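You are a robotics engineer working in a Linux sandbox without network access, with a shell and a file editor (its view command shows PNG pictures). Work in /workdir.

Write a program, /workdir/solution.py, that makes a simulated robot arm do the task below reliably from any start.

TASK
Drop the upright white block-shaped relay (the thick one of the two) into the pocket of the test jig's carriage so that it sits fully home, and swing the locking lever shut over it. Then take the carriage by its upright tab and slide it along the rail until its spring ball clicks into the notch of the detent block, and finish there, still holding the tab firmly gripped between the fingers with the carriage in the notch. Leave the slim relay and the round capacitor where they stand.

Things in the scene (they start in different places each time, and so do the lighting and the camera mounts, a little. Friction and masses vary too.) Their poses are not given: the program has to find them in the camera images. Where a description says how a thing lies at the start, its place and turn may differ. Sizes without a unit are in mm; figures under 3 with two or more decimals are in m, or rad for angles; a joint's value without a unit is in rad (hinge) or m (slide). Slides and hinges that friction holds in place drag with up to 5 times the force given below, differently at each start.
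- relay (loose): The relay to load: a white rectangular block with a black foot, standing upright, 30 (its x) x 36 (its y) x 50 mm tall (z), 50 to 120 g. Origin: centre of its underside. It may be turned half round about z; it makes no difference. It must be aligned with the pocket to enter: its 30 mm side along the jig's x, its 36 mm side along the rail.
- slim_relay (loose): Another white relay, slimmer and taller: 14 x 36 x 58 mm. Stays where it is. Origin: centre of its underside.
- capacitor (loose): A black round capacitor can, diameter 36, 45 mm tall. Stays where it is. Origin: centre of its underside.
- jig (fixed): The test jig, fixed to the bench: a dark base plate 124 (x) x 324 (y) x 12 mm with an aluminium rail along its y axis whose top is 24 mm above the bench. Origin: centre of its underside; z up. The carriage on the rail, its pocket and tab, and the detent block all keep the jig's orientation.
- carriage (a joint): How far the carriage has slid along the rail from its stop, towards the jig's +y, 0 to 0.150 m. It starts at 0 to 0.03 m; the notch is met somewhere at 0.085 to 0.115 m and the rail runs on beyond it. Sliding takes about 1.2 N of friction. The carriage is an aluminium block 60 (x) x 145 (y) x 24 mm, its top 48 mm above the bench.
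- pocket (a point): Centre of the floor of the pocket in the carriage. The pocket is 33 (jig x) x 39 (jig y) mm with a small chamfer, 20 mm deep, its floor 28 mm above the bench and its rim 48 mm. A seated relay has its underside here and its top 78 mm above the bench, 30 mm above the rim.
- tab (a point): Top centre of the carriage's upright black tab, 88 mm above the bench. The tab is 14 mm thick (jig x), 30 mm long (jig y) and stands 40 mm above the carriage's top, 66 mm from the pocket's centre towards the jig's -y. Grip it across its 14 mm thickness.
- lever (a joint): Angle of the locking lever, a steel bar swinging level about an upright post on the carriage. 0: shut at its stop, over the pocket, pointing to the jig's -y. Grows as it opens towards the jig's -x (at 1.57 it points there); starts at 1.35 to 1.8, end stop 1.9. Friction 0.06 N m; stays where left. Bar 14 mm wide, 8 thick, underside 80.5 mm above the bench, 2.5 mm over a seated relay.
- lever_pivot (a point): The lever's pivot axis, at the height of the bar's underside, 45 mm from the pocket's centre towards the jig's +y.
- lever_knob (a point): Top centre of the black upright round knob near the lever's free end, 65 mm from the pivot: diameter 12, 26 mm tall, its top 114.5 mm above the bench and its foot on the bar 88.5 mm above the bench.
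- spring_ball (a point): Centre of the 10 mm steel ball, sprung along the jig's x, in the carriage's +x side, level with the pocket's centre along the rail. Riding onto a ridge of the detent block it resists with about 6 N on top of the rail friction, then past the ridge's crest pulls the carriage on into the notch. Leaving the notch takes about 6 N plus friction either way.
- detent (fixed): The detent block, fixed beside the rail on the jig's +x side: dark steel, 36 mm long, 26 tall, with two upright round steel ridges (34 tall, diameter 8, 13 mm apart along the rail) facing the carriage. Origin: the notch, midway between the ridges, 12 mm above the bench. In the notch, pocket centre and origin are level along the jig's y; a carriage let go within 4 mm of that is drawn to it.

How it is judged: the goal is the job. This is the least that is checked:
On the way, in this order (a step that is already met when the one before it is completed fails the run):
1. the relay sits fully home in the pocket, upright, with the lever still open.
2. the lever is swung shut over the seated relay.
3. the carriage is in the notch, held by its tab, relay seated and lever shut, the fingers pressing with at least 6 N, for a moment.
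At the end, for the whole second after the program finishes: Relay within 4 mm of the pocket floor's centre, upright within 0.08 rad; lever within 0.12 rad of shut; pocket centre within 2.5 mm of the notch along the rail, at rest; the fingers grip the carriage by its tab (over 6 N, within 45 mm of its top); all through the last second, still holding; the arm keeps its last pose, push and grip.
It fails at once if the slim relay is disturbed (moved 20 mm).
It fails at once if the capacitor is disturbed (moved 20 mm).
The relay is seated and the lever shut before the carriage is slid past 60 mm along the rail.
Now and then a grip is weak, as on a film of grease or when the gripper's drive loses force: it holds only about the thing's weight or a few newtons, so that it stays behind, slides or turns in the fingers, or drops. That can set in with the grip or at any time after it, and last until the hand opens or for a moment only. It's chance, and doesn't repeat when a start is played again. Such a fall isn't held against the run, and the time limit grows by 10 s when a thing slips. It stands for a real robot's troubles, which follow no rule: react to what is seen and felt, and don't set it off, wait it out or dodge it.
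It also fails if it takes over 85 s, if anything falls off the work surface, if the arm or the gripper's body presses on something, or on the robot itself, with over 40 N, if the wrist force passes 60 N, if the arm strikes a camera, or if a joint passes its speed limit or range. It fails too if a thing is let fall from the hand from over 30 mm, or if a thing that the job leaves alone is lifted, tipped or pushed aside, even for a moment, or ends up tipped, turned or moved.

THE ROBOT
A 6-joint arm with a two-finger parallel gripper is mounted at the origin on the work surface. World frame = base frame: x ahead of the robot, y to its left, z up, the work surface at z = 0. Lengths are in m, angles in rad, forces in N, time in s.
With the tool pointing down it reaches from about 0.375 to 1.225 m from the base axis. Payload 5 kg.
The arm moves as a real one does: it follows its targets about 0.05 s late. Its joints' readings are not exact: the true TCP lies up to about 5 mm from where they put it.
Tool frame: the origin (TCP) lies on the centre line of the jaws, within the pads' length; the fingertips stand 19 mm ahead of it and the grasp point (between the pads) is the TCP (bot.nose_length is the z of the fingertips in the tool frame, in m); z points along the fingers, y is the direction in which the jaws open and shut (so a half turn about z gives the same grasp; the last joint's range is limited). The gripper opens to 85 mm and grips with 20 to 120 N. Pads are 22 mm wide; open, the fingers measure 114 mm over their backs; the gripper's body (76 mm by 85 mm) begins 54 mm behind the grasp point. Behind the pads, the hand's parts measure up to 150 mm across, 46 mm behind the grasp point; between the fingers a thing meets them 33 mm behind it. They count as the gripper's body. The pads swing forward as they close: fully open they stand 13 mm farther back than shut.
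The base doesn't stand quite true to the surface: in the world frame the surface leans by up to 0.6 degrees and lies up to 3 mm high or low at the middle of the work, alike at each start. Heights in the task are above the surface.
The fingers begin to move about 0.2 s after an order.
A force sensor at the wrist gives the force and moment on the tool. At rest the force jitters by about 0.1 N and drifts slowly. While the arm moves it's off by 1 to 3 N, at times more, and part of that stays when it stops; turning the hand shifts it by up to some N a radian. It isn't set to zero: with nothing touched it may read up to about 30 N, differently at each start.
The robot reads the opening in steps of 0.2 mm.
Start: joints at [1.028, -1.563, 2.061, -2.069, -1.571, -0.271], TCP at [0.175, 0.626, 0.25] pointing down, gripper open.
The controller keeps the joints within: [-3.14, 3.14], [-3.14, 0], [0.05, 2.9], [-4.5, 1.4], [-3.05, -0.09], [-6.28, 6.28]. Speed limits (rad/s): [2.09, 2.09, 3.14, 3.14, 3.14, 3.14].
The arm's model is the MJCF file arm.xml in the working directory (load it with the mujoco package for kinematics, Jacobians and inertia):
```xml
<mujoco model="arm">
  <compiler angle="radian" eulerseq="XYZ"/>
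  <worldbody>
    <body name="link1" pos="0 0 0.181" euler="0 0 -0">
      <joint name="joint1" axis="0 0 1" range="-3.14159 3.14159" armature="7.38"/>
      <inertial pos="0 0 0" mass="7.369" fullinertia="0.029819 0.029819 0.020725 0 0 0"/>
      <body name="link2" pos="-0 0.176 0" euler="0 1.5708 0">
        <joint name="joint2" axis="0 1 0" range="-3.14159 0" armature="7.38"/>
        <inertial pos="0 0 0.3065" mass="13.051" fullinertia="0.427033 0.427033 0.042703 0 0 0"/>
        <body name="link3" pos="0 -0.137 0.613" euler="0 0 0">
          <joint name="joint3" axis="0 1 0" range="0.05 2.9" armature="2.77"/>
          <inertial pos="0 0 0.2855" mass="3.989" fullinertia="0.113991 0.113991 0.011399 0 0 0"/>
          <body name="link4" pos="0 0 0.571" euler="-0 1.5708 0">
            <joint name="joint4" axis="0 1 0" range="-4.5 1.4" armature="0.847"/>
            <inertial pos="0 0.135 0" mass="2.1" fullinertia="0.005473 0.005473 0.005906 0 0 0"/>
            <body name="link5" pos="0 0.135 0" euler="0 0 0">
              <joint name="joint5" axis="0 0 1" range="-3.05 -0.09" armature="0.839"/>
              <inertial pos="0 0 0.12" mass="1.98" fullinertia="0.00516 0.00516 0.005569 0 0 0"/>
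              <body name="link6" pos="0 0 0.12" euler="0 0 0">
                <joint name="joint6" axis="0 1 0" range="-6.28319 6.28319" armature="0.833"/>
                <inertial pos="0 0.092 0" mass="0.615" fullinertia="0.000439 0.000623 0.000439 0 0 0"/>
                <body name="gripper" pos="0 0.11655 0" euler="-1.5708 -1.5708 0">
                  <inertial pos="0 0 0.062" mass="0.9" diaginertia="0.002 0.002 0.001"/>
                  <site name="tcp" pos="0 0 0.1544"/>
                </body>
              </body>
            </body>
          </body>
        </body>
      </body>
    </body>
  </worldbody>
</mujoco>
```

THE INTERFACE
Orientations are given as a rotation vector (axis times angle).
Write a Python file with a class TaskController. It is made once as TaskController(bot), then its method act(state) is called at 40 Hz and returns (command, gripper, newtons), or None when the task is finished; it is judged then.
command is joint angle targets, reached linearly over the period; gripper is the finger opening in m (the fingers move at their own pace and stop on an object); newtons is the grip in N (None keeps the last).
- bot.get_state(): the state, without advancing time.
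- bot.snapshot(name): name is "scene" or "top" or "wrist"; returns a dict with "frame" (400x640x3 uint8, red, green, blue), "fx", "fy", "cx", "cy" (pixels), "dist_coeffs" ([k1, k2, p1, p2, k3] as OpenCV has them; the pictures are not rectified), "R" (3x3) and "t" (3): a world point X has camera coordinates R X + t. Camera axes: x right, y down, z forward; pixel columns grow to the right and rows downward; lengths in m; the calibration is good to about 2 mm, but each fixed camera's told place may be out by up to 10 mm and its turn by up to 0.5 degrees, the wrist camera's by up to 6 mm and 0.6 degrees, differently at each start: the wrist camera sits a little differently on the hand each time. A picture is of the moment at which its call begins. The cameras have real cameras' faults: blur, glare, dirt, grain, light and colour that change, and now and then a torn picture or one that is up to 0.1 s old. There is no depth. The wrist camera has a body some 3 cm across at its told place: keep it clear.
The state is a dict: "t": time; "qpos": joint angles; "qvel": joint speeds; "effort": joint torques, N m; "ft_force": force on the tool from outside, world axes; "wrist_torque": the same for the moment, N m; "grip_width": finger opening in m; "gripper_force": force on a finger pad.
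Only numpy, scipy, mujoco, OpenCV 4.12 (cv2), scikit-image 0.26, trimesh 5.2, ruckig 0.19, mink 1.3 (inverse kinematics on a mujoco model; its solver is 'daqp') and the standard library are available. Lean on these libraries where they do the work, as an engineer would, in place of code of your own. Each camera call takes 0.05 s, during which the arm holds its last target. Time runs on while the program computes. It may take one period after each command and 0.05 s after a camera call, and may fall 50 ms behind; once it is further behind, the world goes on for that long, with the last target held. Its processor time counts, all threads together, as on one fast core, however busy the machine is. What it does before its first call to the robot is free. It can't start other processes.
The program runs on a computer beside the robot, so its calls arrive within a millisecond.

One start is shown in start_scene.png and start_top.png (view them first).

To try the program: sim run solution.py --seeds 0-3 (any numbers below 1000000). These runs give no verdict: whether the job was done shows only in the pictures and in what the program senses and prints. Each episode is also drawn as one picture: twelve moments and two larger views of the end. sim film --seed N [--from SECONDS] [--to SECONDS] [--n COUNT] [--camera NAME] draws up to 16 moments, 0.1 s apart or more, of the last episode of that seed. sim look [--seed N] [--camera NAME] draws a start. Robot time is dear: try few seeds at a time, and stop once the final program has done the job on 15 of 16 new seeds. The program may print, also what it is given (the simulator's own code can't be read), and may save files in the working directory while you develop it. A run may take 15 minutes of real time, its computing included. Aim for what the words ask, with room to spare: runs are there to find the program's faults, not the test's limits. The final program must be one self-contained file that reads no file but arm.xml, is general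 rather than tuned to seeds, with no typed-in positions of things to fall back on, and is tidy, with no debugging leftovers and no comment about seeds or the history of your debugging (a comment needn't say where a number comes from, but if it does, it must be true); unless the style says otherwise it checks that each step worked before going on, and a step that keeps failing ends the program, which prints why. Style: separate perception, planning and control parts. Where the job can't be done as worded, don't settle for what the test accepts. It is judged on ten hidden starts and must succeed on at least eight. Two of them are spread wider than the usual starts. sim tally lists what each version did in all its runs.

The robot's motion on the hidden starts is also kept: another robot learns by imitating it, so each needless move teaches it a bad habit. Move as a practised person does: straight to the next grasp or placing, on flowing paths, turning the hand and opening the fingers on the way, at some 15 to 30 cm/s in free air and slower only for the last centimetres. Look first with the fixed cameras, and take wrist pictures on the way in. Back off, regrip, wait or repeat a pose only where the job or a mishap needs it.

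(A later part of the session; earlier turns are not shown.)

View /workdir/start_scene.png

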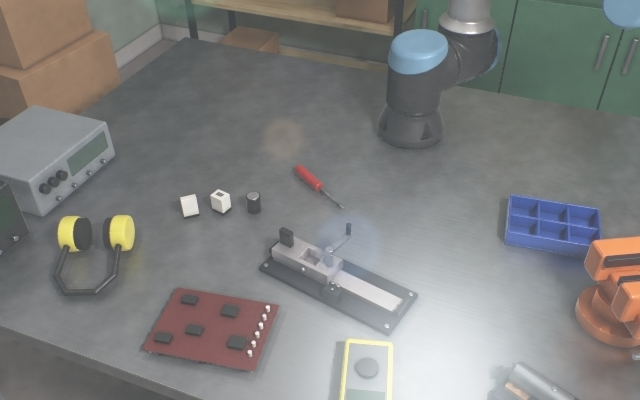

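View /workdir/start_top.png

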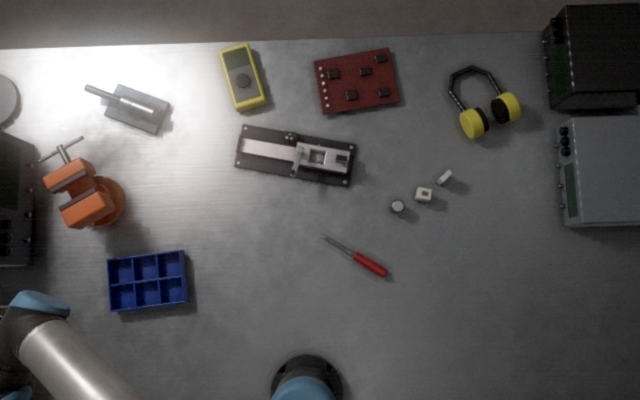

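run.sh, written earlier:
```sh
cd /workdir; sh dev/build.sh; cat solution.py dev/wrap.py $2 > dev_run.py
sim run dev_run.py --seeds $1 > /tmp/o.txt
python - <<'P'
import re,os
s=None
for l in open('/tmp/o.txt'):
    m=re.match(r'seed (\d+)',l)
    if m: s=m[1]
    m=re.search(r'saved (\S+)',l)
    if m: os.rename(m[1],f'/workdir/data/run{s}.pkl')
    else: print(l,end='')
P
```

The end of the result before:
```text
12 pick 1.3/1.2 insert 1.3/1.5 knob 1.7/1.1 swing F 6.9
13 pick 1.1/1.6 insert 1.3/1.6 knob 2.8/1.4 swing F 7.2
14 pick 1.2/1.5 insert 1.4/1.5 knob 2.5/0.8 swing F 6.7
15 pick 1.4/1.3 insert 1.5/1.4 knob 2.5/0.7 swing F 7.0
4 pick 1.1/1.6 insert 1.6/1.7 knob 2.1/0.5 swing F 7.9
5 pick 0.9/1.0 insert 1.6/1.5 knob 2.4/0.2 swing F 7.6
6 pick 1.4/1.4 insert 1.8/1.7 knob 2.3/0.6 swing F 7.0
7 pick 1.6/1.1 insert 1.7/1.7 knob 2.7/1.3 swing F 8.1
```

```bash
cd /workdir; export OMP_NUM_THREADS=1; cat > dev/inject.py <<'E'

# dev only: emulate mishaps
_act=TaskController.act
def _inj(s,st):
    e=s.eyes; mode=('none',)
    if e.relay_start is not None: mode=MODES[min(MODES,key=lambda k:np.hypot(*(np.array(k)-e.relay_start)))]
    s.mode=mode; TaskController.MODE=mode
    on=getattr(s,'on',None)
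    if on and mode[0] in('knob','tab') and mode[2]=='grease': st=dict(st,gripper_force=s.arm.newtons,grip_width=s.w0)
    r=_act(s,st)
    if r is None: return r
    h=s.arm.hand; holding=s.arm.opening==0 and st['gripper_force']>25
    if on is None:
        if not holding: s.p0=h.copy(); return r
        pk=s.scene.frames()['carriage'][:3,3]; d=np.hypot(*(h[:2]-pk[:2])); d0=np.hypot(*(h-s.p0)[:2]); w=st['grip_width']
        go={'from':lambda:w>.025 and d0>mode[1],'to':lambda:w>.025 and d<mode[1],'down':lambda:w>.025 and d<.02 and h[2]<mode[1],
            'knob':lambda:w<.0115 and d0>mode[1],'tab':lambda:.012<w<.016 and d0>mode[1]}.get(mode[0],lambda:False)()
        if go: s.on=True; s.t_inj=st['t']; s.w0=w; s.h0=h.copy(); s.note('INJECT',mode)
    elif on:
        if mode[0] in('knob','tab'):
            if s.arm.opening>0 or (mode[2]=='grease' and mode[0]=='tab' and np.hypot(*(h-s.h0)[:2])>.026): s.on=False
            else: return r[0],(.0125 if mode[0]=='knob' else .0148),r[2]
        elif st['t']<s.t_inj+.3: return r[0],.036,r[2]
        else: s.on=False
    return r
TaskController.act=_inj
_rip=relay_in_pocket
def relay_in_pocket(scene,tool):
    r=_rip(scene,tool); m=TaskController.MODE
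    if m[0]=='aim': r[:2]+=m[1]
    return r
E
cat dev/inject.py > /tmp/i.py; echo "MODES={(.397,-.197):('to',.07),(.587,-.216):('down',.145),(.564,-.212):('aim',(.003,0)),(.468,-.323):('aim',(-.0025,.003)),(.417,-.228):('knob',.01,'slack'),(.487,-.295):('knob',.0005,'grease'),(.479,-.277):('tab',.02,'slack'),(.53,-.478):('tab',.01,'grease')}" >> /tmp/i.py
sh dev/run.sh 12-19 /tmp/i.py | grep -v -E "find_relay|drawn|printed|cal |slim|capac"
```

```text
seed 12: ran (54.27 s, 5.32 s of it while the program computed)
  peaks (forces smoothed over 0.04 s; joint_speed as a share of its limit): {'wrist_N': 11.5, 'joint_speed': 0.8}
    4.77    see_standing {rela=0.73 labe=0.90}
    carry: the grip went slack, so the relay was put back
    8.18    see_lying [12.1600 12.1600 2.9600 4.1600 0.8200]
    8.18 lying [[ 0.3764 -0.9264 -0.0021  0.396 ] [ 0.9264  0.3764 -0.0041 -0.1985] [ 0.0046 -0.0004  1.     -0.0029] [ 0.      0.      0.      1.    ]]
    11.50 INJECT ('to', 0.07)
    carry: the relay slipped out of the fingers
    12.93    see_jig {carr=0.59 jig=0.42 leve=0.69 dete=0.90} 0.0275 1.7640 0.0919
    12.93    see_seated 0.1572
    13.44    see_lying [0.7500 0.8100 0.4800 -0.7900 0.7000]
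    15.57    see_leaning [0.7500 0.8100 0.4800 -0.7900 0.7000 0.0700 0.2000 0.6100 0.6500 0.9500 0.8100 -0.3500 0.6400 0.1200 -0.3200]
    inspect: the relay cannot be made out
    19.48    find_fallen 0.2407 [[-0.5    -0.      0.866   0.7838] [ 0.866  -0.      0.5    -0.0311] [ 0.      1.      0.      0.018 ] [ 0.      0.      0.      1.    ]]
    23.17    see_lying [8.1500 3.3500 0.2300 0.8200 1.9600]
    23.17 lying [[ 0.0012 -0.6103  0.7922  0.7868] [ 0.0045  0.7922  0.6103 -0.0348] [-1.      0.0028  0.0037  0.0139] [ 0.      0.      0.      1.    ]]
    26.64 set_down [ 0.7969 -0.0218  0.0381 -3.1453  0.7873 -0.0052]
    33.04 touched -0.0012
    35.42    see_lying [11.5200 11.5100 11.5100 1.1000 0.1500]
    35.42 lying [[ 1.     -0.0071 -0.0016  0.8032] [ 0.0071  1.     -0.0035 -0.0221] [ 0.0016  0.0035  1.     -0.0007] [ 0.      0.      0.      1.    ]]
    42.82    see_held {rela=0.80 labe=0.88}
    42.82    see_jig {carr=0.49 jig=0.17 leve=0.68 dete=0.84} 0.0272 1.7655 0.0915
    44.64 contact -0.0002
    44.72    see_held {rela=0.65 labe=0.80}
    44.72 depth 0.0202
    47.14    see_jig {carr=0.60 jig=0.36 leve=0.63 dete=0.00} 0.0273 1.7627 0.0916
    47.14    see_seated 0.8924
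    49.44 swung -0.0206 [-7.9871 -1.9611  3.8196] 0.0102 44.8267
    49.74    see_jig {carr=0.66 jig=0.13 leve=0.62 dete=0.83} 0.0277 -0.0063 0.0917
    50.84    see_jig {carr=0.48 jig=0.36 leve=0.74 dete=0.00} 0.0279 -0.0064 0.0917
    52.72 slid True 0.0004 11.7677 0.0130 57.2392
    52.87    see_jig {carr=0.51 jig=0.42 leve=0.76 dete=0.69} 0.0916 -0.0064 0.0917
    52.87 end -0.0002 [-0.0002  0.0005 -0.0003  0.0004 -0.0002  0.0007] [ 0.8049 -0.4843  0.2223] 56.7980
seed 13: ran (47.12 s, 8.22 s of it while the program computed)
  peaks (forces smoothed over 0.04 s; joint_speed as a share of its limit): {'wrist_N': 16.86, 'joint_speed': 0.6}
    4.98    see_standing {rela=0.80 labe=0.92}
    8.33 INJECT ('down', 0.145)
    8.78    slid {rela=0.39 labe=0.21} [ 0.006  -0.0001 -0.0032] 0.2935
    8.83    see_jig {carr=0.62 jig=0.76 leve=0.68 dete=0.00} 0.0234 1.7750 0.1137
    8.93 contact 0.0593
    insert: the relay slipped out of the fingers
    9.58    see_jig {carr=0.67 jig=0.79 leve=0.78 dete=0.00} 0.0234 1.7741 0.1137
    9.58    see_seated 0.1942
    9.88    see_lying [-0.3700 -0.0500 -0.1100 -0.0500 -0.1700]
    12.32    see_leaning [-0.3700 -0.0500 -0.1100 -0.0500 -0.1700 1.6900 1.5800 1.8500 5.2300 1.7700 3.0900 1.2300 3.8000 1.6500 1.9400]
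    12.32 lying [[-0.9747 -0.1548 -0.1614  0.5976] [-0.0341 -0.6103  0.7914 -0.0205] [-0.221   0.7769  0.5896  0.0484] [ 0.      0.      0.      1.    ]]
    pick: the fingers met something on the way down
    15.12    see_jig {carr=0.64 jig=0.87 leve=0.70 dete=0.83} 0.0232 1.7737 0.1134
    15.12    see_seated 0.1838
    15.48    see_lying [-0.1100 0.7000 -0.1000 -0.4800 0.8500]
    17.86    see_leaning [-0.1100 0.7000 -0.1000 -0.4800 0.8500 1.3300 1.6700 0.7800 2.0300 4.7900 4.4400 2.5800 1.3600 0.2700 -0.1000]
    17.86 lying [[-0.9778 -0.1417 -0.154   0.5967] [-0.0386 -0.6012  0.7982 -0.0219] [-0.2057  0.7864  0.5824  0.0458] [ 0.      0.      0.      1.    ]]
    pick: the fingers met something on the way down
    20.64    see_jig {carr=0.62 jig=0.86 leve=0.74 dete=0.82} 0.0232 1.7736 0.1134
    20.64    see_seated 0.1791
    21.14    see_lying [0.0100 0.0700 -0.0700 -0.1000 -0.6300]
    22.51    see_leaning [0.0100 0.0700 -0.0700 -0.1000 -0.6300 10.3800 1.4600 2.3000 1.0200 0.8500 4.8900 0.3200 0.8200 0.4200 3.1500]
    22.51 lying [[ 0.9863  0.096   0.1339  0.5827] [-0.1647  0.6008  0.7822 -0.0217] [-0.0053 -0.7936  0.6084  0.0426] [ 0.      0.      0.      1.    ]]
    24.11 set_down [ 0.5914 -0.2091  0.0355  4.1911 -0.7823 -0.0033]
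    28.58 touched 0.0017
    31.06    see_lying [9.6900 9.5400 9.7600 0.4700 -0.7700]
    31.06 lying [[-0.859  -0.512  -0.0001  0.5862] [ 0.512  -0.859  -0.0062 -0.2162] [ 0.0031 -0.0054  1.     -0.0032] [ 0.      0.      0.      1.    ]]
    35.53    see_held {rela=0.81 labe=0.94}
    35.53    see_jig {carr=0.64 jig=0.79 leve=0.70 dete=0.00} 0.0232 1.7737 0.1134
    37.28 contact 0.0010
    37.36    see_held {rela=0.78 labe=0.92}
    37.36 depth 0.0192
    39.78    see_jig {carr=0.68 jig=0.85 leve=0.70 dete=0.00} 0.0230 1.7766 0.1135
    39.78    see_seated 0.9106
    42.11 swung -0.0236 [-10.2249  -2.5118   3.4611] 0.0102 44.6858
    42.41    see_jig {carr=0.70 jig=0.78 leve=0.56 dete=0.00} 0.0231 -0.0051 0.1135
    43.51    see_jig {carr=0.70 jig=0.76 leve=0.70 dete=0.00} 0.0230 -0.0049 0.1135
    45.58 slid True 0.0007 10.2792 0.0131 52.2960
    45.73    see_jig {carr=0.71 jig=0.74 leve=0.73 dete=0.69} 0.1128 -0.0044 0.1136
    45.73 end -0.0008 [-0.0001 -0.0003 -0.0002 -0.0004 -0.0005  0.0003] [ 0.3461 -1.7657  0.2626] 51.8851
seed 14: ran (20.82 s, 0.35 s of it while the program computed)
  peaks (forces smoothed over 0.04 s; joint_speed as a share of its limit): {'wrist_N': 10.29, 'joint_speed': 0.54}
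    4.90    see_standing {rela=0.75 labe=0.92}
    8.88    slid {rela=0.77 labe=0.87} [-0.0001  0.      0.0056] 0.0130
    8.93    see_jig {carr=0.73 jig=0.42 leve=0.69 dete=0.75} 0.0263 1.5900 0.1012
    9.70 contact 0.0207
    10.47 felt True [-0.0029  0.0005 -0.001   0.      0.      0.    ]
    11.53 contact 0.0009
    11.60    see_held {rela=0.65 labe=0.71}
    11.60 depth 0.0196
    13.88    see_jig {carr=0.61 jig=0.49 leve=0.66 dete=0.00} 0.0262 1.5897 0.1013
    13.88    see_seated 0.9245
    16.02 swung -0.0152 [-4.307  -3.3799  3.5236] 0.0102 45.1259
    16.32    see_jig {carr=0.73 jig=0.38 leve=0.70 dete=0.66} 0.0264 -0.0020 0.1013
    17.43    see_jig {carr=0.66 jig=0.50 leve=0.75 dete=0.00} 0.0265 -0.0035 0.1014
    19.38 slid True 0.0007 9.3793 0.0130 54.4287
    19.52    see_jig {carr=0.67 jig=0.31 leve=0.76 dete=0.67} 0.1010 -0.0032 0.1014
    19.52 end -0.0004 [-0.0003  0.0001  0.0001 -0.0005 -0.0004  0.0011] [ 0.7767 -1.4309 -0.0793] 53.9095
seed 15: ran (22.5 s, 0.85 s of it while the program computed)
  peaks (forces smoothed over 0.04 s; joint_speed as a share of its limit): {'wrist_N': 11.09, 'joint_speed': 0.57}
    5.53    see_standing {rela=0.83 labe=0.93}
    9.83    see_held {rela=0.87 labe=0.92}
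    9.83    see_jig {carr=0.74 jig=0.53 leve=0.68 dete=0.83} 0.0272 1.5554 0.0894
    10.66 contact 0.0204
    12.21 felt True [ 0.0023 -0.0036 -0.0014  0.      0.      0.    ]
    13.23 contact 0.0005
    13.31    see_held {rela=0.76 labe=0.87}
    13.31 depth 0.0196
    15.61    see_jig {carr=0.64 jig=0.74 leve=0.66 dete=0.00} 0.0271 1.5564 0.0895
    15.61    see_seated 0.9163
    17.71 swung -0.0100 [-6.8736  0.3612  4.353 ] 0.0102 44.7437
    18.01    see_jig {carr=0.71 jig=0.47 leve=0.68 dete=0.83} 0.0272 -0.0004 0.0895
    19.11    see_jig {carr=0.73 jig=0.77 leve=0.76 dete=0.00} 0.0273 -0.0007 0.0895
    20.98 slid True 0.0001 10.0721 0.0131 49.3702
    21.13    see_jig {carr=0.78 jig=0.71 leve=0.76 dete=0.72} 0.0898 -0.0003 0.0896
    21.13 end 0.0002 [ 0.0001  0.0004 -0.0002 -0.0016 -0.0005  0.    ] [ 1.8168 -1.2937 -1.8918] 48.7784
seed 16: ran (21.54 s, 0.47 s of it while the program computed)
  peaks (forces smoothed over 0.04 s; joint_speed as a share of its limit): {'wrist_N': 14.49, 'joint_speed': 0.57}
    4.88    see_standing {rela=0.74 labe=0.89}
    8.93    see_held {rela=0.76 labe=0.78}
    8.93    see_jig {carr=0.69 jig=0.39 leve=0.67 dete=0.80} 0.0090 1.5927 0.0857
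    10.70 contact 0.0006
    10.78    see_held {rela=0.65 labe=0.62}
    10.78 depth 0.0196
    13.10    see_jig {carr=0.58 jig=0.50 leve=0.69 dete=0.00} 0.0086 1.5932 0.0859
    13.10    see_seated 0.8870
    13.75 INJECT ('knob', 0.01, 'slack')
    14.00 swung 1.1661 [-2.4357  1.4106 -0.169 ] 0.0120 2.0382
    shut_lever: the grip went slack or the lever jammed
    14.39    see_jig {carr=0.62 jig=0.25 leve=0.65 dete=0.00} 0.0084 1.1650 0.0860
    14.87    see_jig {carr=0.60 jig=0.31 leve=0.67 dete=0.00} 0.0084 1.1649 0.0860
    16.72 swung -0.0110 [-5.845  -1.746   5.5217] 0.0102 45.1798
    17.02    see_jig {carr=0.73 jig=0.45 leve=0.62 dete=0.38} 0.0086 -0.0023 0.0861
    18.12    see_jig {carr=0.61 jig=0.48 leve=0.65 dete=0.00} 0.0085 -0.0033 0.0860
    20.09 slid True 0.0006 8.5135 0.0130 54.3115
    20.24    see_jig {carr=0.67 jig=0.37 leve=0.69 dete=0.68} 0.0857 -0.0030 0.0860
    20.24 end -0.0002 [-0.0002  0.0004 -0.     -0.0002 -0.0003  0.0007] [-0.2376 -2.8044  1.238 ] 53.9486
seed 17: ran (30.97 s, 5.64 s of it while the program computed)
  peaks (forces smoothed over 0.04 s; joint_speed as a share of its limit): {'wrist_N': 22.7, 'joint_speed': 0.57}
    5.17    see_standing {rela=0.79 labe=0.92}
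    9.18    slid {rela=0.53 labe=0.31} [ 0.      0.     -0.0012] 0.0078
    9.18    see_jig {carr=0.64 jig=0.45 leve=0.68 dete=0.70} 0.0168 1.5489 0.0961
    10.36 contact 0.0145
    11.51 felt True [-0.004   0.001  -0.0012  0.      0.      0.    ]
    12.61 contact -0.0047
    12.68    slid {rela=0.59 labe=0.04} [-0.0055  0.     -0.02  ] 0.1251
    12.68 depth 0.0247
    15.01    see_jig {carr=0.25 jig=0.43 leve=0.06 dete=0.00} 0.0159 1.5506 0.0961
    15.01    see_seated 0.3405
    15.06    see_seated 0.3304
    shut_lever: the relay is not seated
    16.66    see_jig {carr=0.45 jig=0.35 leve=0.01 dete=0.16} 0.0042 1.5504 0.0962
    16.66    see_seated 0.3797
    16.90    see_lying [-0.1200 0.1200 0.6900 0.7100 -0.6500]
    19.18    see_leaning [-0.1200 0.1200 0.6900 0.7100 -0.6500 3.5400 -0.0200 2.4400 0 3.4200 0 0.4100 -0.1900 -0.2500 3.5500]
    19.18 lying [[-0.9891 -0.1188  0.0871  0.6099] [ 0.1117 -0.9904 -0.0816  0.0645] [ 0.096  -0.071   0.9928  0.0327] [ 0.      0.      0.      1.    ]]
    pick: there is no room for the fingers beside the relay
    19.88    see_jig {carr=0.47 jig=0.35 leve=0.27 dete=0.13} 0.0036 1.5503 0.0963
    19.88    see_seated 0.3623
    20.18    see_lying [-0.2900 -0.2600 -0.1700 -0.0600 -0.0900]
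    21.95    see_leaning [-0.2900 -0.2600 -0.1700 -0.0600 -0.0900 2.9000 -0.3100 2.3900 0.7300 3.0200 0.1400 0 -0.0900 4.5600 0.3000]
    21.95 lying [[-0.9911 -0.1127  0.0708  0.6113] [ 0.1079 -0.9918 -0.068   0.0639] [ 0.0779 -0.0598  0.9952  0.0339] [ 0.      0.      0.      1.    ]]
    25.62    slid {rela=0.25 labe=0.51} [ 0.0087 -0.     -0.0159] 0.6916
    25.68    see_jig {carr=0.36 jig=0.29 leve=0.06 dete=0.00} 0.0039 1.5506 0.0963
    25.73    see_jig {carr=0.36 jig=0.28 leve=0.05 dete=0.00} 0.0039 1.5504 0.0963
    carry: the pocket is not to be seen
    26.71    slid {rela=0.25 labe=0.55} [ 0.0087 -0.0001 -0.0161] 0.6820
    26.77    see_jig {carr=0.37 jig=0.29 leve=0.05 dete=0.00} 0.0040 1.5504 0.0963
    26.82    see_jig {carr=0.37 jig=0.29 leve=0.05 dete=0.00} 0.0040 1.5502 0.0963
    carry: the pocket is not to be seen
    28.37    slid {rela=0.32 labe=0.36} [ 0.0043  0.0001 -0.015 ] 0.3751
    28.43    see_jig {carr=0.36 jig=0.05 leve=0.10 dete=0.00} 0.0041 1.5497 0.0964
    28.48    see_jig {carr=0.37 jig=0.04 leve=0.11 dete=0.00} 0.0041 1.5503 0.0964
    carry: the pocket is not to be seen
    29.52    slid {rela=0.31 labe=0.35} [ 0.0043  0.0001 -0.0153] 0.3692
    29.52    see_jig {carr=0.41 jig=0.08 leve=0.09 dete=0.00} 0.0041 1.5510 0.0964
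    29.57    see_jig {carr=0.41 jig=0.13 leve=0.11 dete=0.00} 0.0040 1.5516 0.0964
    carry: the pocket is not to be seen
    Giving up: the pocket is not to be seen
seed 18: ran (22.41 s, 0.43 s of it while the program computed)
  peaks (forces smoothed over 0.04 s; joint_speed as a share of its limit): {'wrist_N': 25.2, 'joint_speed': 0.57}
    5.03    see_standing {rela=0.83 labe=0.91}
    9.06    see_held {rela=0.87 labe=0.94}
    9.06    see_jig {carr=0.55 jig=0.62 leve=0.61 dete=0.70} 0.0186 1.6939 0.1019
    11.11 contact -0.0032
    11.18    slid {rela=0.61 labe=0.90} [-0.0009  0.     -0.0034] 0.0363
    11.18 depth 0.0197
    13.58    see_jig {carr=0.66 jig=0.81 leve=0.63 dete=0.00} 0.0181 1.6995 0.1019
    13.58    see_seated 0.9082
    15.81 swung -0.0146 [-7.2624 -0.5919  3.6371] 0.0102 44.6002
    16.11    see_jig {carr=0.67 jig=0.54 leve=0.50 dete=0.00} 0.0187 0.0004 0.1019
    17.21    see_jig {carr=0.43 jig=0.65 leve=0.65 dete=0.00} 0.0187 0.0003 0.1020
    17.93 INJECT ('tab', 0.02, 'slack')
    18.18 slid False 0.0394 0.0000 0.0144 0.0000
    18.46    see_jig {carr=0.58 jig=0.66 leve=0.67 dete=0.00} 0.0622 0.0002 0.1020
    18.46 end -0.0398 [ 0.0002 -0.0006 -0.0002  0.0001 -0.0002  0.0008] [-0.2249  0.1427 -0.1148] 0.0000
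    slide: the carriage is not in the notch with its lever shut
    18.78    see_jig {carr=0.58 jig=0.66 leve=0.68 dete=0.00} 0.0622 -0.0003 0.1020
    19.26    see_jig {carr=0.60 jig=0.71 leve=0.63 dete=0.00} 0.0622 0.0003 0.1020
    20.96 slid True 0.0004 11.6244 0.0131 49.1017
    21.11    see_jig {carr=0.61 jig=0.69 leve=0.69 dete=0.62} 0.1016 0.0004 0.1020
    21.11 end -0.0005 [ 0.0002 -0.0001 -0.0003 -0.0002 -0.      0.0004] [ 1.3118 -0.5368 -1.8572] 48.6757
seed 19: ran (28.8 s, 0.5 s of it while the program computed)
  peaks (forces smoothed over 0.04 s; joint_speed as a share of its limit): {'wrist_N': 9.97, 'joint_speed': 0.56}
    5.67    see_standing {rela=0.74 labe=0.91}
    10.47    see_held {rela=0.84 labe=0.92}
    10.47    see_jig {carr=0.64 jig=0.67 leve=0.60 dete=0.00} 0.0027 1.6804 0.1066
    12.22 contact 0.0010
    12.30    see_held {rela=0.79 labe=0.89}
    12.30 depth 0.0192
    14.65    see_jig {carr=0.48 jig=0.71 leve=0.64 dete=0.00} 0.0022 1.6851 0.1066
    14.65    see_seated 0.8725
    16.90 swung -0.0166 [-5.7618 -0.4812  2.7448] 0.0102 44.9571
    17.20    see_jig {carr=0.76 jig=0.66 leve=0.47 dete=0.00} 0.0024 -0.0016 0.1067
    18.30    see_jig {carr=0.70 jig=0.73 leve=0.55 dete=0.00} 0.0025 -0.0011 0.1067
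    18.93 INJECT ('tab', 0.01, 'grease')
    19.18 slid False 0.0723 0.0000 0.0144 0.0000
    19.45    see_jig {carr=0.63 jig=0.64 leve=0.58 dete=0.00} 0.0350 -0.0006 0.1067
    19.45 end -0.0717 [ 0.0004  0.0006 -0.0003  0.0001 -0.0009  0.0001] [-6.5138  1.0941 10.4933] 99.8265
    slide: the carriage is not in the notch with its lever shut
    19.77    see_jig {carr=0.53 jig=0.63 leve=0.32 dete=0.00} 0.0144 -0.0056 0.1067
    20.43    see_jig {carr=0.49 jig=0.64 leve=0.15 dete=0.00} 0.0143 -0.0056 0.1067
    22.93 slid False -0.0049 4.1911 0.0126 51.4244
    23.00    see_jig {carr=0.57 jig=0.61 leve=0.31 dete=0.77} 0.0944 -0.0054 0.1064
    23.00 end -0.0121 [-0.0053 -0.0167 -0.0004 -0.0003 -0.0004  0.0004] [ 0.492  -2.8078  0.7332] 51.4182
    slide: the carriage is not in the notch with its lever shut
    23.40    see_jig {carr=0.43 jig=0.58 leve=0.15 dete=0.75} 0.0804 0.2735 0.1064
    23.45    see_jig {carr=0.40 jig=0.54 leve=0.12 dete=0.76} 0.1127 0.3559 0.1064
    take_stock: the lever and the carriage are not to be seen
    24.48    see_jig {carr=0.76 jig=0.72 leve=0.61 dete=0.84} 0.1325 0.0012 0.1064
    25.75    see_jig {carr=0.66 jig=0.57 leve=0.54 dete=0.78} 0.1326 0.0006 0.1064
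    27.35 slid True -0.0005 10.1041 0.0130 53.4258
    27.50    see_jig {carr=0.60 jig=0.58 leve=0.55 dete=0.75} 0.1060 0.0004 0.1064
    27.50 end -0.0004 [ 0.0002  0.0003 -0.0002 -0.0001 -0.0001 -0.0001] [1.0144 2.3362 0.2198] 53.4668
8 run
```

```bash
cd /workdir && wc -l parts/*.py && cat parts/0_head.py parts/1_geom.py parts/2_percep.py
```

```bash
cd /workdir && cat parts/3_eyes.py parts/4_plan.py
```

```bash
cd /workdir && cat parts/5_ctrl.py
```

```text
   24 parts/0_head.py
  158 parts/1_geom.py
  285 parts/2_percep.py
  299 parts/3_eyes.py
  202 parts/4_plan.py
  539 parts/5_ctrl.py
 1507 total
"""Load the relay into the test jig, shut the lever and slide the carriage into its notch.

Geometry    poses, and the shapes of the things and of the pads
Perception  Picture, Scene, Eyes: the shapes' edges, fitted to the pictures in one Kalman filter
Planning    grasps, placings, clearances and smooth paths
Control     Arm (joint targets, fingers, forces) and TaskController (the steps and their checks)
"""
import copy
from collections import Counter, deque, namedtuple
from functools import lru_cache
from itertools import product

import cv2
import mink
import mujoco
import numpy as np
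from scipy.spatial.transform import Rotation

cv2.setNumThreads(1)

MM = 1e-3
PERIOD = 0.025


# ============================================================================ geometry

def pose(position=(0, 0, 0), rotvec=(0, 0, 0)):
    T = np.eye(4)
    T[:3, :3] = cv2.Rodrigues(np.array(rotvec, float))[0]
    T[:3, 3] = position
    return T


def level_pose(x=0.0, y=0.0, z=0.0, yaw=0.0):
    c, s = np.cos(yaw), np.sin(yaw)
    return np.array([[c, -s, 0, x], [s, c, 0, y], [0, 0, 1, z], [0, 0, 0, 1.0]])


def inverse(T):
    out = np.eye(4)
    out[:3, :3] = T[:3, :3].T
    out[:3, 3] = -T[:3, :3].T @ T[:3, 3]
    return out


def apply(T, points):
    return np.asarray(points) @ T[:3, :3].T + T[:3, 3]


def yaw_of(T):
    return np.arctan2(T[1, 0], T[0, 0])


def wrap(angle):
    return (angle + np.pi) % (2 * np.pi) - np.pi


def grid(radius, step):
    line = step * np.arange(-round(radius / step), round(radius / step) + 1)
    return np.stack(np.meshgrid(line, line), axis=-1).reshape(-1, 2).astype(float)


BRIGHT, DARK, EITHER = 1, -1, 0


class Solid:
    """A convex solid, given by its corners in mm in its body's frame.

    tone: how it looks against its surroundings (None: its edges are not used).
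    top_only: its edge in a picture is the rim of its top face, not its silhouette.
    trust: weight of its edges in a fit.
    facing: for a flat marking, the direction from which it can be seen.
    """

    def __init__(self, corners, tone=None, top_only=False, trust=1.0, facing=None, is_round=False):
        corners = MM * np.unique(corners, axis=0)
        self.low, self.high = corners.min(0), corners.max(0)
        self.flat = np.any(self.low == self.high)
        self.corners = corners[corners[:, 2] == self.high[2]] if top_only else corners
        self.tone, self.trust, self.facing, self.is_round = tone, trust, facing, is_round

    def shows(self, T):
        """Whether it has edges to offer to a camera in whose frame its body is at T."""
        if self.facing is None:
            return self.tone is not None
        ray = apply(T, (self.low + self.high) / 2)
        return -ray @ T[:3, :3] @ self.facing > 0.2 * np.linalg.norm(ray)

    def distance(self, points):
        """From the nearest of some points in the body's frame."""
        half = (self.high - self.low) / 2
        offset = np.abs(points - self.low - half)
        if self.is_round:
            offset, half = np.c_[np.hypot(offset[:, 0], offset[:, 1]), offset[:, 2]], half[1:]
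        return np.linalg.norm(np.maximum(offset - half, 0), axis=1).min()


def box(x, y, z, *look, bevel=0, **options):
    corners = np.array(list(product(x, y, z)), float)
    inward = bevel * np.sign(corners.mean(0) - corners)
    return Solid(np.vstack([corners + inward * (1 - axis) for axis in np.eye(3)]), *look, **options)


def rod(x, y, radius, z, *look, **options):
    rim = 1.02 * radius * np.exp(2j * np.pi * np.arange(12) / 12)
    return Solid([(x + p.real, y + p.imag, c) for p in rim for c in z], *look, is_round=True, **options)


WORK_CENTRE = np.array([0.6, 0.0, 0.0])
RELAY_SIZE = np.array([0.030, 0.036, 0.050])
RELAY_MIDDLE = np.array([0.0, 0.0, 0.025])
PLATE = np.array([0.124, 0.324])
POCKET_AT_STOP = -0.068     # along the jig's y
POCKET_FLOOR, POCKET_RIM = 0.028, 0.048
PIVOT_Y, KNOB_RADIUS, KNOB_TOP, KNOB_WIDTH = 0.045, 0.065, 0.1145, 0.012
TAB_Y, TAB_TOP, TAB_WIDTH = -0.066, 0.088, 0.014

# Sizes are as the edges appear, which for bevelled things is a little under the true size.
# The jig's moving parts have their origins at bench height: the carriage below the pocket, the
# lever below its pivot, the detent level with the notch. A pad's origin is the middle of its tip.
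SHAPES = {
    'jig': [box((-61.5, 61.5), (-161.5, 161.5), (0, 12), DARK, trust=0.4),
            box((-20, 20), (-156, 156), (12, 24), BRIGHT, top_only=True, trust=0.6),
            box((-25, 25), (138, 162), (12, 36)), box((-25, 25), (-162, -150), (12, 36)),
            *[rod(x, y, 5, (14,), BRIGHT, trust=0.6) for x in (-50, 50) for y in (-150, 150)]],
    'carriage': [box((-29.5, 29.5), (-85, 60), (24, 48), BRIGHT, top_only=True),
                 box((-19.2, 19.2), (-22, 22), (48,), DARK, trust=0.3),
                 box((-6.4, 6.4), (-80.4, -51.6), (48, 87.5), DARK, trust=0.6),
                 rod(0, 45, 7, (48, 80.5)),
                 rod(0, 45, 9, (88.5, 90.5), EITHER, top_only=True, trust=0.5)],
    'lever': [box((-7, 7), (-72, 10), (80.5, 88.5), EITHER, trust=0.5),
              rod(0, -65, 5.5, (88.5, 114), DARK, trust=0.6), rod(0, -65, 5.6, (114.2,), DARK, trust=0.8)],
    'detent': [box((40, 58), (-18, 18), (12, 38)),
               *[rod(37.1, y, 4.4, (12, 46), BRIGHT, top_only=True) for y in (-6.5, 6.5)],
               rod(48, 0, 3.5, (40,), BRIGHT, trust=0.6)],
    'relay': [box((-15, 15), (-18, 18), (8.8, 50), BRIGHT, bevel=1),
              box((-15, 15), (-18, 18), (0, 8.8)),
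              box((-14.5, 14.5), (-17.5, 17.5), (0,), BRIGHT, facing=(0, 0, -1)),
              *[box((15 * side,), (-18, 18), (0, 8.8), DARK, trust=0.5, facing=(side, 0, 0)) for side in (-1, 1)],
              *[box((-15, 15), (18 * side,), (0, 8.8), DARK, trust=0.5, facing=(0, side, 0)) for side in (-1, 1)]],
    'label': [box((-5.75, 5.75), (-8.7, 8.7), (50.2,), DARK, trust=1.5, facing=(0, 0, 1))],
    'slim': [box((-7, 7), (-18, 18), (8, 58), BRIGHT), box((-7, 7), (-18, 18), (0, 8), DARK, trust=0.5)],
    'capacitor': [rod(0, 0, 18, (0, 45), DARK), rod(0, 0, 15, (45,), BRIGHT)],
    'pad': [Solid([(side * x, y, z) for side in (-1, 1) for y in (0.25, 7.1)
                   for x, z in ((10.6, -30), (10.6, -2.7), (7.9, 0))], DARK, trust=1.5),
            box((-12, 12), (6, 16), (-45, -10)), box((-13, 13), (-2, 10), (-45, -28)),
            box((-20, 20), (-2, 60), (-75, -36))],
}
SHAPES['other_pad'] = SHAPES['pad']
PADS = ('pad', 'other_pad')
JIG = ('carriage', 'jig', 'lever', 'detent')
RELAY = ('relay', 'label')


def fingertip(width):
    """How far the fingertips stand ahead of the TCP; each pad swings on a 57.5 mm link."""
    return np.sqrt(0.0575 ** 2 - (width / 2 - 0.0057) ** 2) - 0.0382


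def middle(relay):
    return apply(relay, RELAY_MIDDLE)


def turned(relay, rotvec):
    """A pose of the relay, turned about its middle."""
    return pose(middle(relay), rotvec) @ pose(-middle(relay)) @ relay


def resting(rotvec):
    """The relay, turned from upright, lying on the bench with its middle over the origin."""
    T = turned(np.eye(4), rotvec)
    T[2, 3] += np.abs(T[2, :3]) @ RELAY_SIZE / 2 - RELAY_MIDDLE[2]
    return T


def resting_poses(yaws):
    """Every way the relay can rest on the bench, with so many yaws to the half turn."""
    rests = {(0, 0, 0): 1, (np.pi / 2, 0, 0): 2, (0, np.pi / 2, 0): 2, (np.pi, 0, 0): 1}
    return [level_pose(yaw=k * np.pi / yaws) @ resting(rotvec)
            for rotvec, half_turns in rests.items() for k in range(half_turns * yaws)]


# ============================================================================ perception

Edges = namedtuple('Edges', 'body point pixel normal tone weight')


class Picture:
    """A rectified snapshot, with the state of the hand at the moment it was taken."""

    def __init__(self, camera, shot, tool, width, brightest=False):
        """With brightest, coloured things count as bright, which sets the dark pads off from them."""
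        self.camera, self.tool, self.width = camera, tool, width
        self.focal = np.array([shot['fx'], shot['fy']])
        self.centre = np.array([shot['cx'], shot['cy']])
        self.told = np.eye(4)
        self.told[:3, :3], self.told[:3, 3] = shot['R'], shot['t']
        frame = shot['frame']
        if np.any(shot['dist_coeffs']):
            K = np.array([[shot['fx'], 0, shot['cx']], [0, shot['fy'], shot['cy']], [0, 0, 1]])
            frame = cv2.undistort(frame, K, np.asarray(shot['dist_coeffs'], float))
        grey = cv2.cvtColor(frame, cv2.COLOR_RGB2HSV)[..., 2] if brightest else cv2.cvtColor(frame, cv2.COLOR_RGB2GRAY)
        self.size = np.array(grey.shape[::-1])
        self.scale = 3 if camera == 'wrist' else 1      # pixels across a blurred edge
        self.grey = cv2.GaussianBlur(grey.astype(np.float32), (0, 0), 0.3 + 0.3 * self.scale)
        coarse = cv2.GaussianBlur(self.grey, (0, 0), 0.1 + 0.7 * self.scale)
        gx, gy = (cv2.Sobel(coarse, cv2.CV_32F, *order, scale=1 / 8) for order in ((1, 0), (0, 1)))
        slope = cv2.magnitude(gx, gy)
        self.faint = max(2.5 * float(np.median(slope[::4, ::4])), 0.8 / self.scale)     # the slope of grain
        self.direction = [part / (slope + 2 * self.faint) for part in (gx, gy)]

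    def without(self, earlier):
        """A copy that lacks the edges an earlier picture of the same fixed camera had too."""
        out = copy.copy(self)
        shared = sum(new * old for new, old in zip(self.direction, earlier.direction))
        keep = np.clip(1 - shared / (sum(new * new for new in self.direction) + 1e-3), 0, 1)
        out.direction = [part * keep for part in self.direction]
        return out

    def softened(self, sigma):
        """A copy whose edges are spread wider, for coarse searches."""
        out = copy.copy(self)
        out.direction = [1.5 * cv2.GaussianBlur(part, (0, 0), sigma) for part in self.direction]
        return out

    def project(self, points):
        return points[..., :2] / np.maximum(points[..., 2:], 0.01) * self.focal + self.centre

    def brightness(self, pixels):
        return cv2.remap(self.grey, pixels.astype(np.float32), None, cv2.INTER_LINEAR, borderMode=cv2.BORDER_REPLICATE)

    def agreement(self, edges, shifts):
        """How well the edges lie on the picture's own (up to 1), for each pixel shift."""
        if len(edges.tone) == 0:
            return np.zeros(len(shifts))
        pixel, shifts = edges.pixel.astype(np.float32), shifts.astype(np.float32)
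        columns, rows = (pixel[:, k, None] + shifts[:, k] for k in (0, 1))
        gx, gy = (cv2.remap(part, columns, rows, cv2.INTER_NEAREST if len(shifts) > 500 else cv2.INTER_LINEAR)
                  for part in self.direction)
        rising = (edges.normal * np.where(edges.tone == BRIGHT, -1, 1)[:, None]).astype(np.float32)
        along = gx * rising[:, :1] + gy * rising[:, 1:]
        along *= np.abs(along)
        along[edges.tone == EITHER] = np.abs(along[edges.tone == EITHER])
        return (edges.weight / (edges.weight.sum() + 0.5)).astype(np.float32) @ along

    def offsets(self, edges, reach):
        """Distance along each normal to the picture's edge, and how clear that edge is (0 to 1)."""
        steps = np.arange(-np.ceil(reach) - 2, np.ceil(reach) + 3)
        profile = self.brightness(edges.pixel[:, None] + steps[:, None] * edges.normal[:, None])
        slope = (profile[:, 2:] - profile[:, :-2]) / 2
        slope = np.where(edges.tone[:, None] == EITHER, np.abs(slope), -edges.tone[:, None] * slope)
        before, here, after, steps = slope[:, :-2], slope[:, 1:-1], slope[:, 2:], steps[2:-2]
        peaks = here * ((here >= before) & (here > after) & (here > 0))
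        best = np.arange(len(here)), np.argmax(peaks * np.exp(-(steps / reach) ** 2), axis=1)
        bend = np.maximum(2 * here[best] - before[best] - after[best], 1e-6)
        offset = steps[best[1]] + np.clip((after[best] - before[best]) / (2 * bend), -0.5, 0.5)
        return offset, peaks[best] ** 2 / (peaks[best] ** 2 + (1.5 * self.faint) ** 2)

    def edges(self, frames, bodies, crop=True):
        """Points along the bodies' visible edges; frames maps them, and what may hide them, into the camera."""
        solids = [(body, T, solid) for body, T in frames.items() for solid in SHAPES[body]]
        rows = [np.zeros((0, 14))]
        for number, (body, T, solid) in enumerate(solids):
            if body in bodies and solid.shows(T):
                outline = self._outline(T, solid)
                rows.append(np.hstack([outline, np.full((len(outline), 3), (bodies.index(body), solid.tone, number))]))
        rows = np.vstack(rows)
        if crop:
            margin = 2 * self.scale
            rows = rows[np.all((rows[:, 6:8] > margin) & (rows[:, 6:8] < self.size - margin), axis=1)]
        blockers = [(number, T, solid) for number, (_, T, solid) in enumerate(solids) if not solid.flat]
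        rows = rows[~self._hidden(rows[:, 3:6], rows[:, 13], blockers)]
        return Edges(rows[:, 11].astype(int), rows[:, :3], rows[:, 6:8], rows[:, 8:10], rows[:, 12], rows[:, 10])

    def _outline(self, T, solid):
        """Rows of (point in the body, point in the camera, pixel, outward normal, weight)."""
        pixels = self.project(apply(T, solid.corners))
        start = cv2.convexHull(pixels.astype(np.float32), returnPoints=False).ravel()
        end = np.append(start[1:], start[0])
        side = pixels[end] - pixels[start]
        length = np.hypot(*side.T) + 1e-9
        ends = np.cumsum(length)
        count = min(max(int(ends[-1] / (1.5 + 1.5 * self.scale)), 8), 130)
        places = (np.arange(count) + 0.5) * (ends[-1] / count)
        index = np.searchsorted(ends, places)
        first, last = solid.corners[start[index]], solid.corners[end[index]]
        point = last + ((ends[index] - places) / length[index])[:, None] * (first - last)
        seen = apply(T, point)
        normal = (side[:, ::-1] * (1, -1) / length[:, None])[index]
        # Errors along one edge are mostly the same error, so a long edge counts little more.
        weight = solid.trust * np.sqrt(ends[-1] / (4 * self.scale)) / count
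        return np.hstack([point, seen, self.project(seen), normal, np.full((count, 1), weight)])

    @staticmethod
    def _hidden(points, owners, solids):
        """Which points (camera frame) lie behind the bounding box of a solid that is not their own."""
        numbers = np.array([number for number, _, _ in solids])
        T = np.array([T for _, T, _ in solids], np.float32)
        eye = -np.einsum('kij,ki->kj', T[:, :3, :3], T[:, :3, 3])
        rays = T[:, :3, :3].transpose(0, 2, 1) @ points.T.astype(np.float32) + np.float32(1e-9)
        a = (np.array([solid.low for _, _, solid in solids], np.float32) - eye)[..., None] / rays
        b = (np.array([solid.high for _, _, solid in solids], np.float32) - eye)[..., None] / rays
        enter, leave = np.minimum(a, b).max(1), np.maximum(a, b).min(1)
        in_front = enter < 1 - 0.002 / np.linalg.norm(points, axis=1)
        return np.any((enter < leave) & (leave > 0) & in_front & (numbers[:, None] != owners), axis=0)


class Scene:
    """Estimate (mean and covariance) of where everything is, in the frame of the joint readings.

    The cameras' mounting errors are estimated along with the things. 'drift' is the error of
    the joint readings at the TCP, which changes as the arm travels. The relay's six numbers
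    are its offset from relay_base, a pose in the frame of what carries it.
    """
    SPREAD = {
        'top': [0.007] * 3 + [0.006] * 3, 'scene': [0.007] * 3 + [0.006] * 3,
        'wrist': [0.004] * 3 + [0.006] * 3, 'drift': [0.0025] * 3, 'bench': [0.002, 0.007, 0.007],
        'jig': [0.05, 0.05, 0.2], 'slide': [0.02], 'lever': [0.2], 'notch': [0.02],
        'relay': [0.05, 0.05, 1e-4, 1e-3, 1e-3, 0.3],
    }

    def __init__(self):
        ends = np.cumsum([len(spread) for spread in self.SPREAD.values()])
        self.at = {name: slice(end - len(spread), end) for (name, spread), end in zip(self.SPREAD.items(), ends)}
        self.mean = np.zeros(ends[-1])
        self.cov = np.diag(np.concatenate(list(self.SPREAD.values())) ** 2)
        self['slide'], self['lever'], self['notch'] = 0.015, np.pi / 2, 0.1
        self.known = set()          # the bodies that have been found
        self.neighbours = {}        # poses on the bench of the slim relay and the capacitor
        self.relay_on, self.relay_base = 'bench', np.eye(4)

    def __getitem__(self, name):
        value = self.mean[self.at[name]]
        return value[0] if len(value) == 1 else value.copy()

    def __setitem__(self, name, value):
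        self.mean[self.at[name]] = value

    def loosen(self, name, spread):
        index = np.arange(len(self.mean))[self.at[name]]
        self.cov[index, index] += np.square(spread)

    def reset(self, name, value, spread):
        self[name] = value
        self.cov[self.at[name], :] = self.cov[:, self.at[name]] = 0
        self.loosen(name, spread)

    def put_relay(self, carrier, base, spread=SPREAD['relay']):
        self.relay_on, self.relay_base = carrier, base
        self.known.update(RELAY)
        self.reset('relay', 0, spread)

    def grip_relay(self, tool):
        """The jaws have shut on the relay, which squares and centres it between them."""
        held = inverse(tool) @ self.frames(tool)['relay']
        across = held[:3, np.argmax(np.abs(held[1, :3]))]
        held = turned(held, np.cross(across * np.sign(across[1]), (0, 1, 0)))
        held[1, 3] -= middle(held)[1]
        self.put_relay('tool', held, [0.0005, 0.0003, 0.001, 0.003, 0.005, 0.003])

    def seat_relay(self):
        self.put_relay('carriage', level_pose(z=POCKET_FLOOR))

    def drop_relay(self, tool):
        """The relay has left the hand and is expected on the bench below."""
        frames = self.frames(tool)
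        relay = inverse(frames['bench']) @ frames['relay']
        relay[2, 3] += np.abs(relay[2, :3]) @ RELAY_SIZE / 2 - middle(relay)[2]
        self.put_relay('bench', relay)
        self.known.difference_update(RELAY)

    def frames(self, tool=None, width=0.0):
        """Pose of every body; those of the pads, and of a held relay, need the tool's pose."""
        height, *lean = self['bench']
        bench = pose(self['drift'] + (0, 0, height), (*lean, 0))
        bench[:3, 3] += WORK_CENTRE - bench[:3, :3] @ WORK_CENTRE
        x, y, yaw = self['jig']
        out = {body: bench @ T for body, T in self.neighbours.items()}
        out.update(bench=bench, jig=bench @ level_pose(x, y, 0, yaw), tool=tool)
        out['carriage'] = out['jig'] @ level_pose(y=POCKET_AT_STOP + self['slide'])
        out['lever'] = out['carriage'] @ level_pose(y=PIVOT_Y, yaw=-self['lever'])
        out['detent'] = out['jig'] @ level_pose(y=POCKET_AT_STOP + self['notch'])
        if out[self.relay_on] is not None:
            offset, base = self['relay'], self.relay_base
            moved = pose(middle(base) + offset[:3], offset[3:]) @ level_pose(*-middle(base)) @ base
            out['relay'] = out['label'] = out[self.relay_on] @ moved
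        if tool is not None:
            out['pad'] = tool @ level_pose(0, width / 2, fingertip(width))
            out['other_pad'] = tool @ level_pose(0, -width / 2, fingertip(width), np.pi)
        return out

    def camera(self, picture):
        """The transform from the world into the picture's camera."""
        error = self[picture.camera]
        T = pose(error[:3], error[3:]) @ picture.told
        return T if picture.camera == 'wrist' else T @ level_pose(*-self['drift'])

    def seen_by(self, picture, bodies):
        camera, frames = self.camera(picture), self.frames(picture.tool, picture.width)
        return {body: camera @ frames[body] for body in bodies}

    def edges(self, picture, bodies):
        return picture.edges(self.seen_by(picture, [*bodies, *sorted(self.known), *PADS]), bodies)

    def fit(self, picture, bodies, shifts=None, least=0.0):
        """Update the estimate from the bodies' edges in a picture.

        shifts gives, for a body, how many pixels from its expected place it has been found.
        Returns, for each body, the share of its visible edges that the fit explains;
        if no share reaches `least`, the estimate stays as it was.
        """
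        prior, information = self.mean.copy(), np.linalg.inv(self.cov)
        motions = self._motions(picture, bodies)
        noise = 0.25 + 0.15 * picture.scale
        for reach in ([None] if shifts else []) + [2.5, 1.7, 1.2, 1.0]:
            edges = self.edges(picture, bodies)
            if len(edges.tone) == 0:
                self.mean = prior
                return dict.fromkeys(bodies, 0.0)
            if reach is None:
                shift = np.array([shifts[body] for body in bodies])[edges.body]
                offset, clear, tolerance = np.sum(shift * edges.normal, axis=1), 0.2, 100
            else:
                offset, clear = picture.offsets(edges, reach * (1 + 0.7 * picture.scale))
                tolerance = 2 * reach * noise
            J = self._jacobian(picture, bodies, edges, motions)
            step = np.zeros(len(prior))
            for _ in range(3):
                weight = edges.weight * clear / (1 + ((offset - J @ step) / tolerance) ** 2) ** 2 / noise ** 2
                total = information + J.T @ (J * weight[:, None])
                step = np.linalg.solve(total, J.T @ (weight * offset) + information @ (prior - self.mean))
            self.mean += step
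        explained = edges.weight * clear * (np.abs(offset - J @ step) < 3 * noise)
        shares = {body: explained[edges.body == k].sum() / (edges.weight[edges.body == k].sum() + 0.3)
                  for k, body in enumerate(bodies)}
        if max(shares.values()) < least:
            self.mean = prior
        else:
            self.cov = np.linalg.inv(total)
        return shares

    def _motions(self, picture, bodies):
        """Derivative of each body's pose in the camera by each number of the estimate."""
        def stacked():
            return np.array(list(self.seen_by(picture, bodies).values()))[:, :3]

        here, step = stacked(), 1e-6
        out = np.zeros((*here.shape, len(self.mean)))
        for name in self.at.keys() - ({'top', 'scene', 'wrist'} - {picture.camera}):
            for k in range(self.at[name].start, self.at[name].stop):
                self.mean[k] += step
                out[..., k] = (stacked() - here) / step
                self.mean[k] -= step
        return out

    def _jacobian(self, picture, bodies, edges, motions):
        """How far each edge point moves along its normal, in pixels, per unit of each number."""
        J = np.zeros((len(edges.tone), len(self.mean)))
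        for k, T in enumerate(self.seen_by(picture, bodies).values()):
            own = edges.body == k
            seen, across = apply(T, edges.point[own]), edges.normal[own] * picture.focal
            pull = np.c_[across, -np.sum(across * seen[:, :2], axis=1) / seen[:, 2]] / seen[:, 2:]
            point = np.c_[edges.point[own], np.ones(own.sum())]
            J[own] = (pull[:, :, None] * point[:, None]).reshape(-1, 12) @ motions[k].reshape(12, -1)
        return J
```

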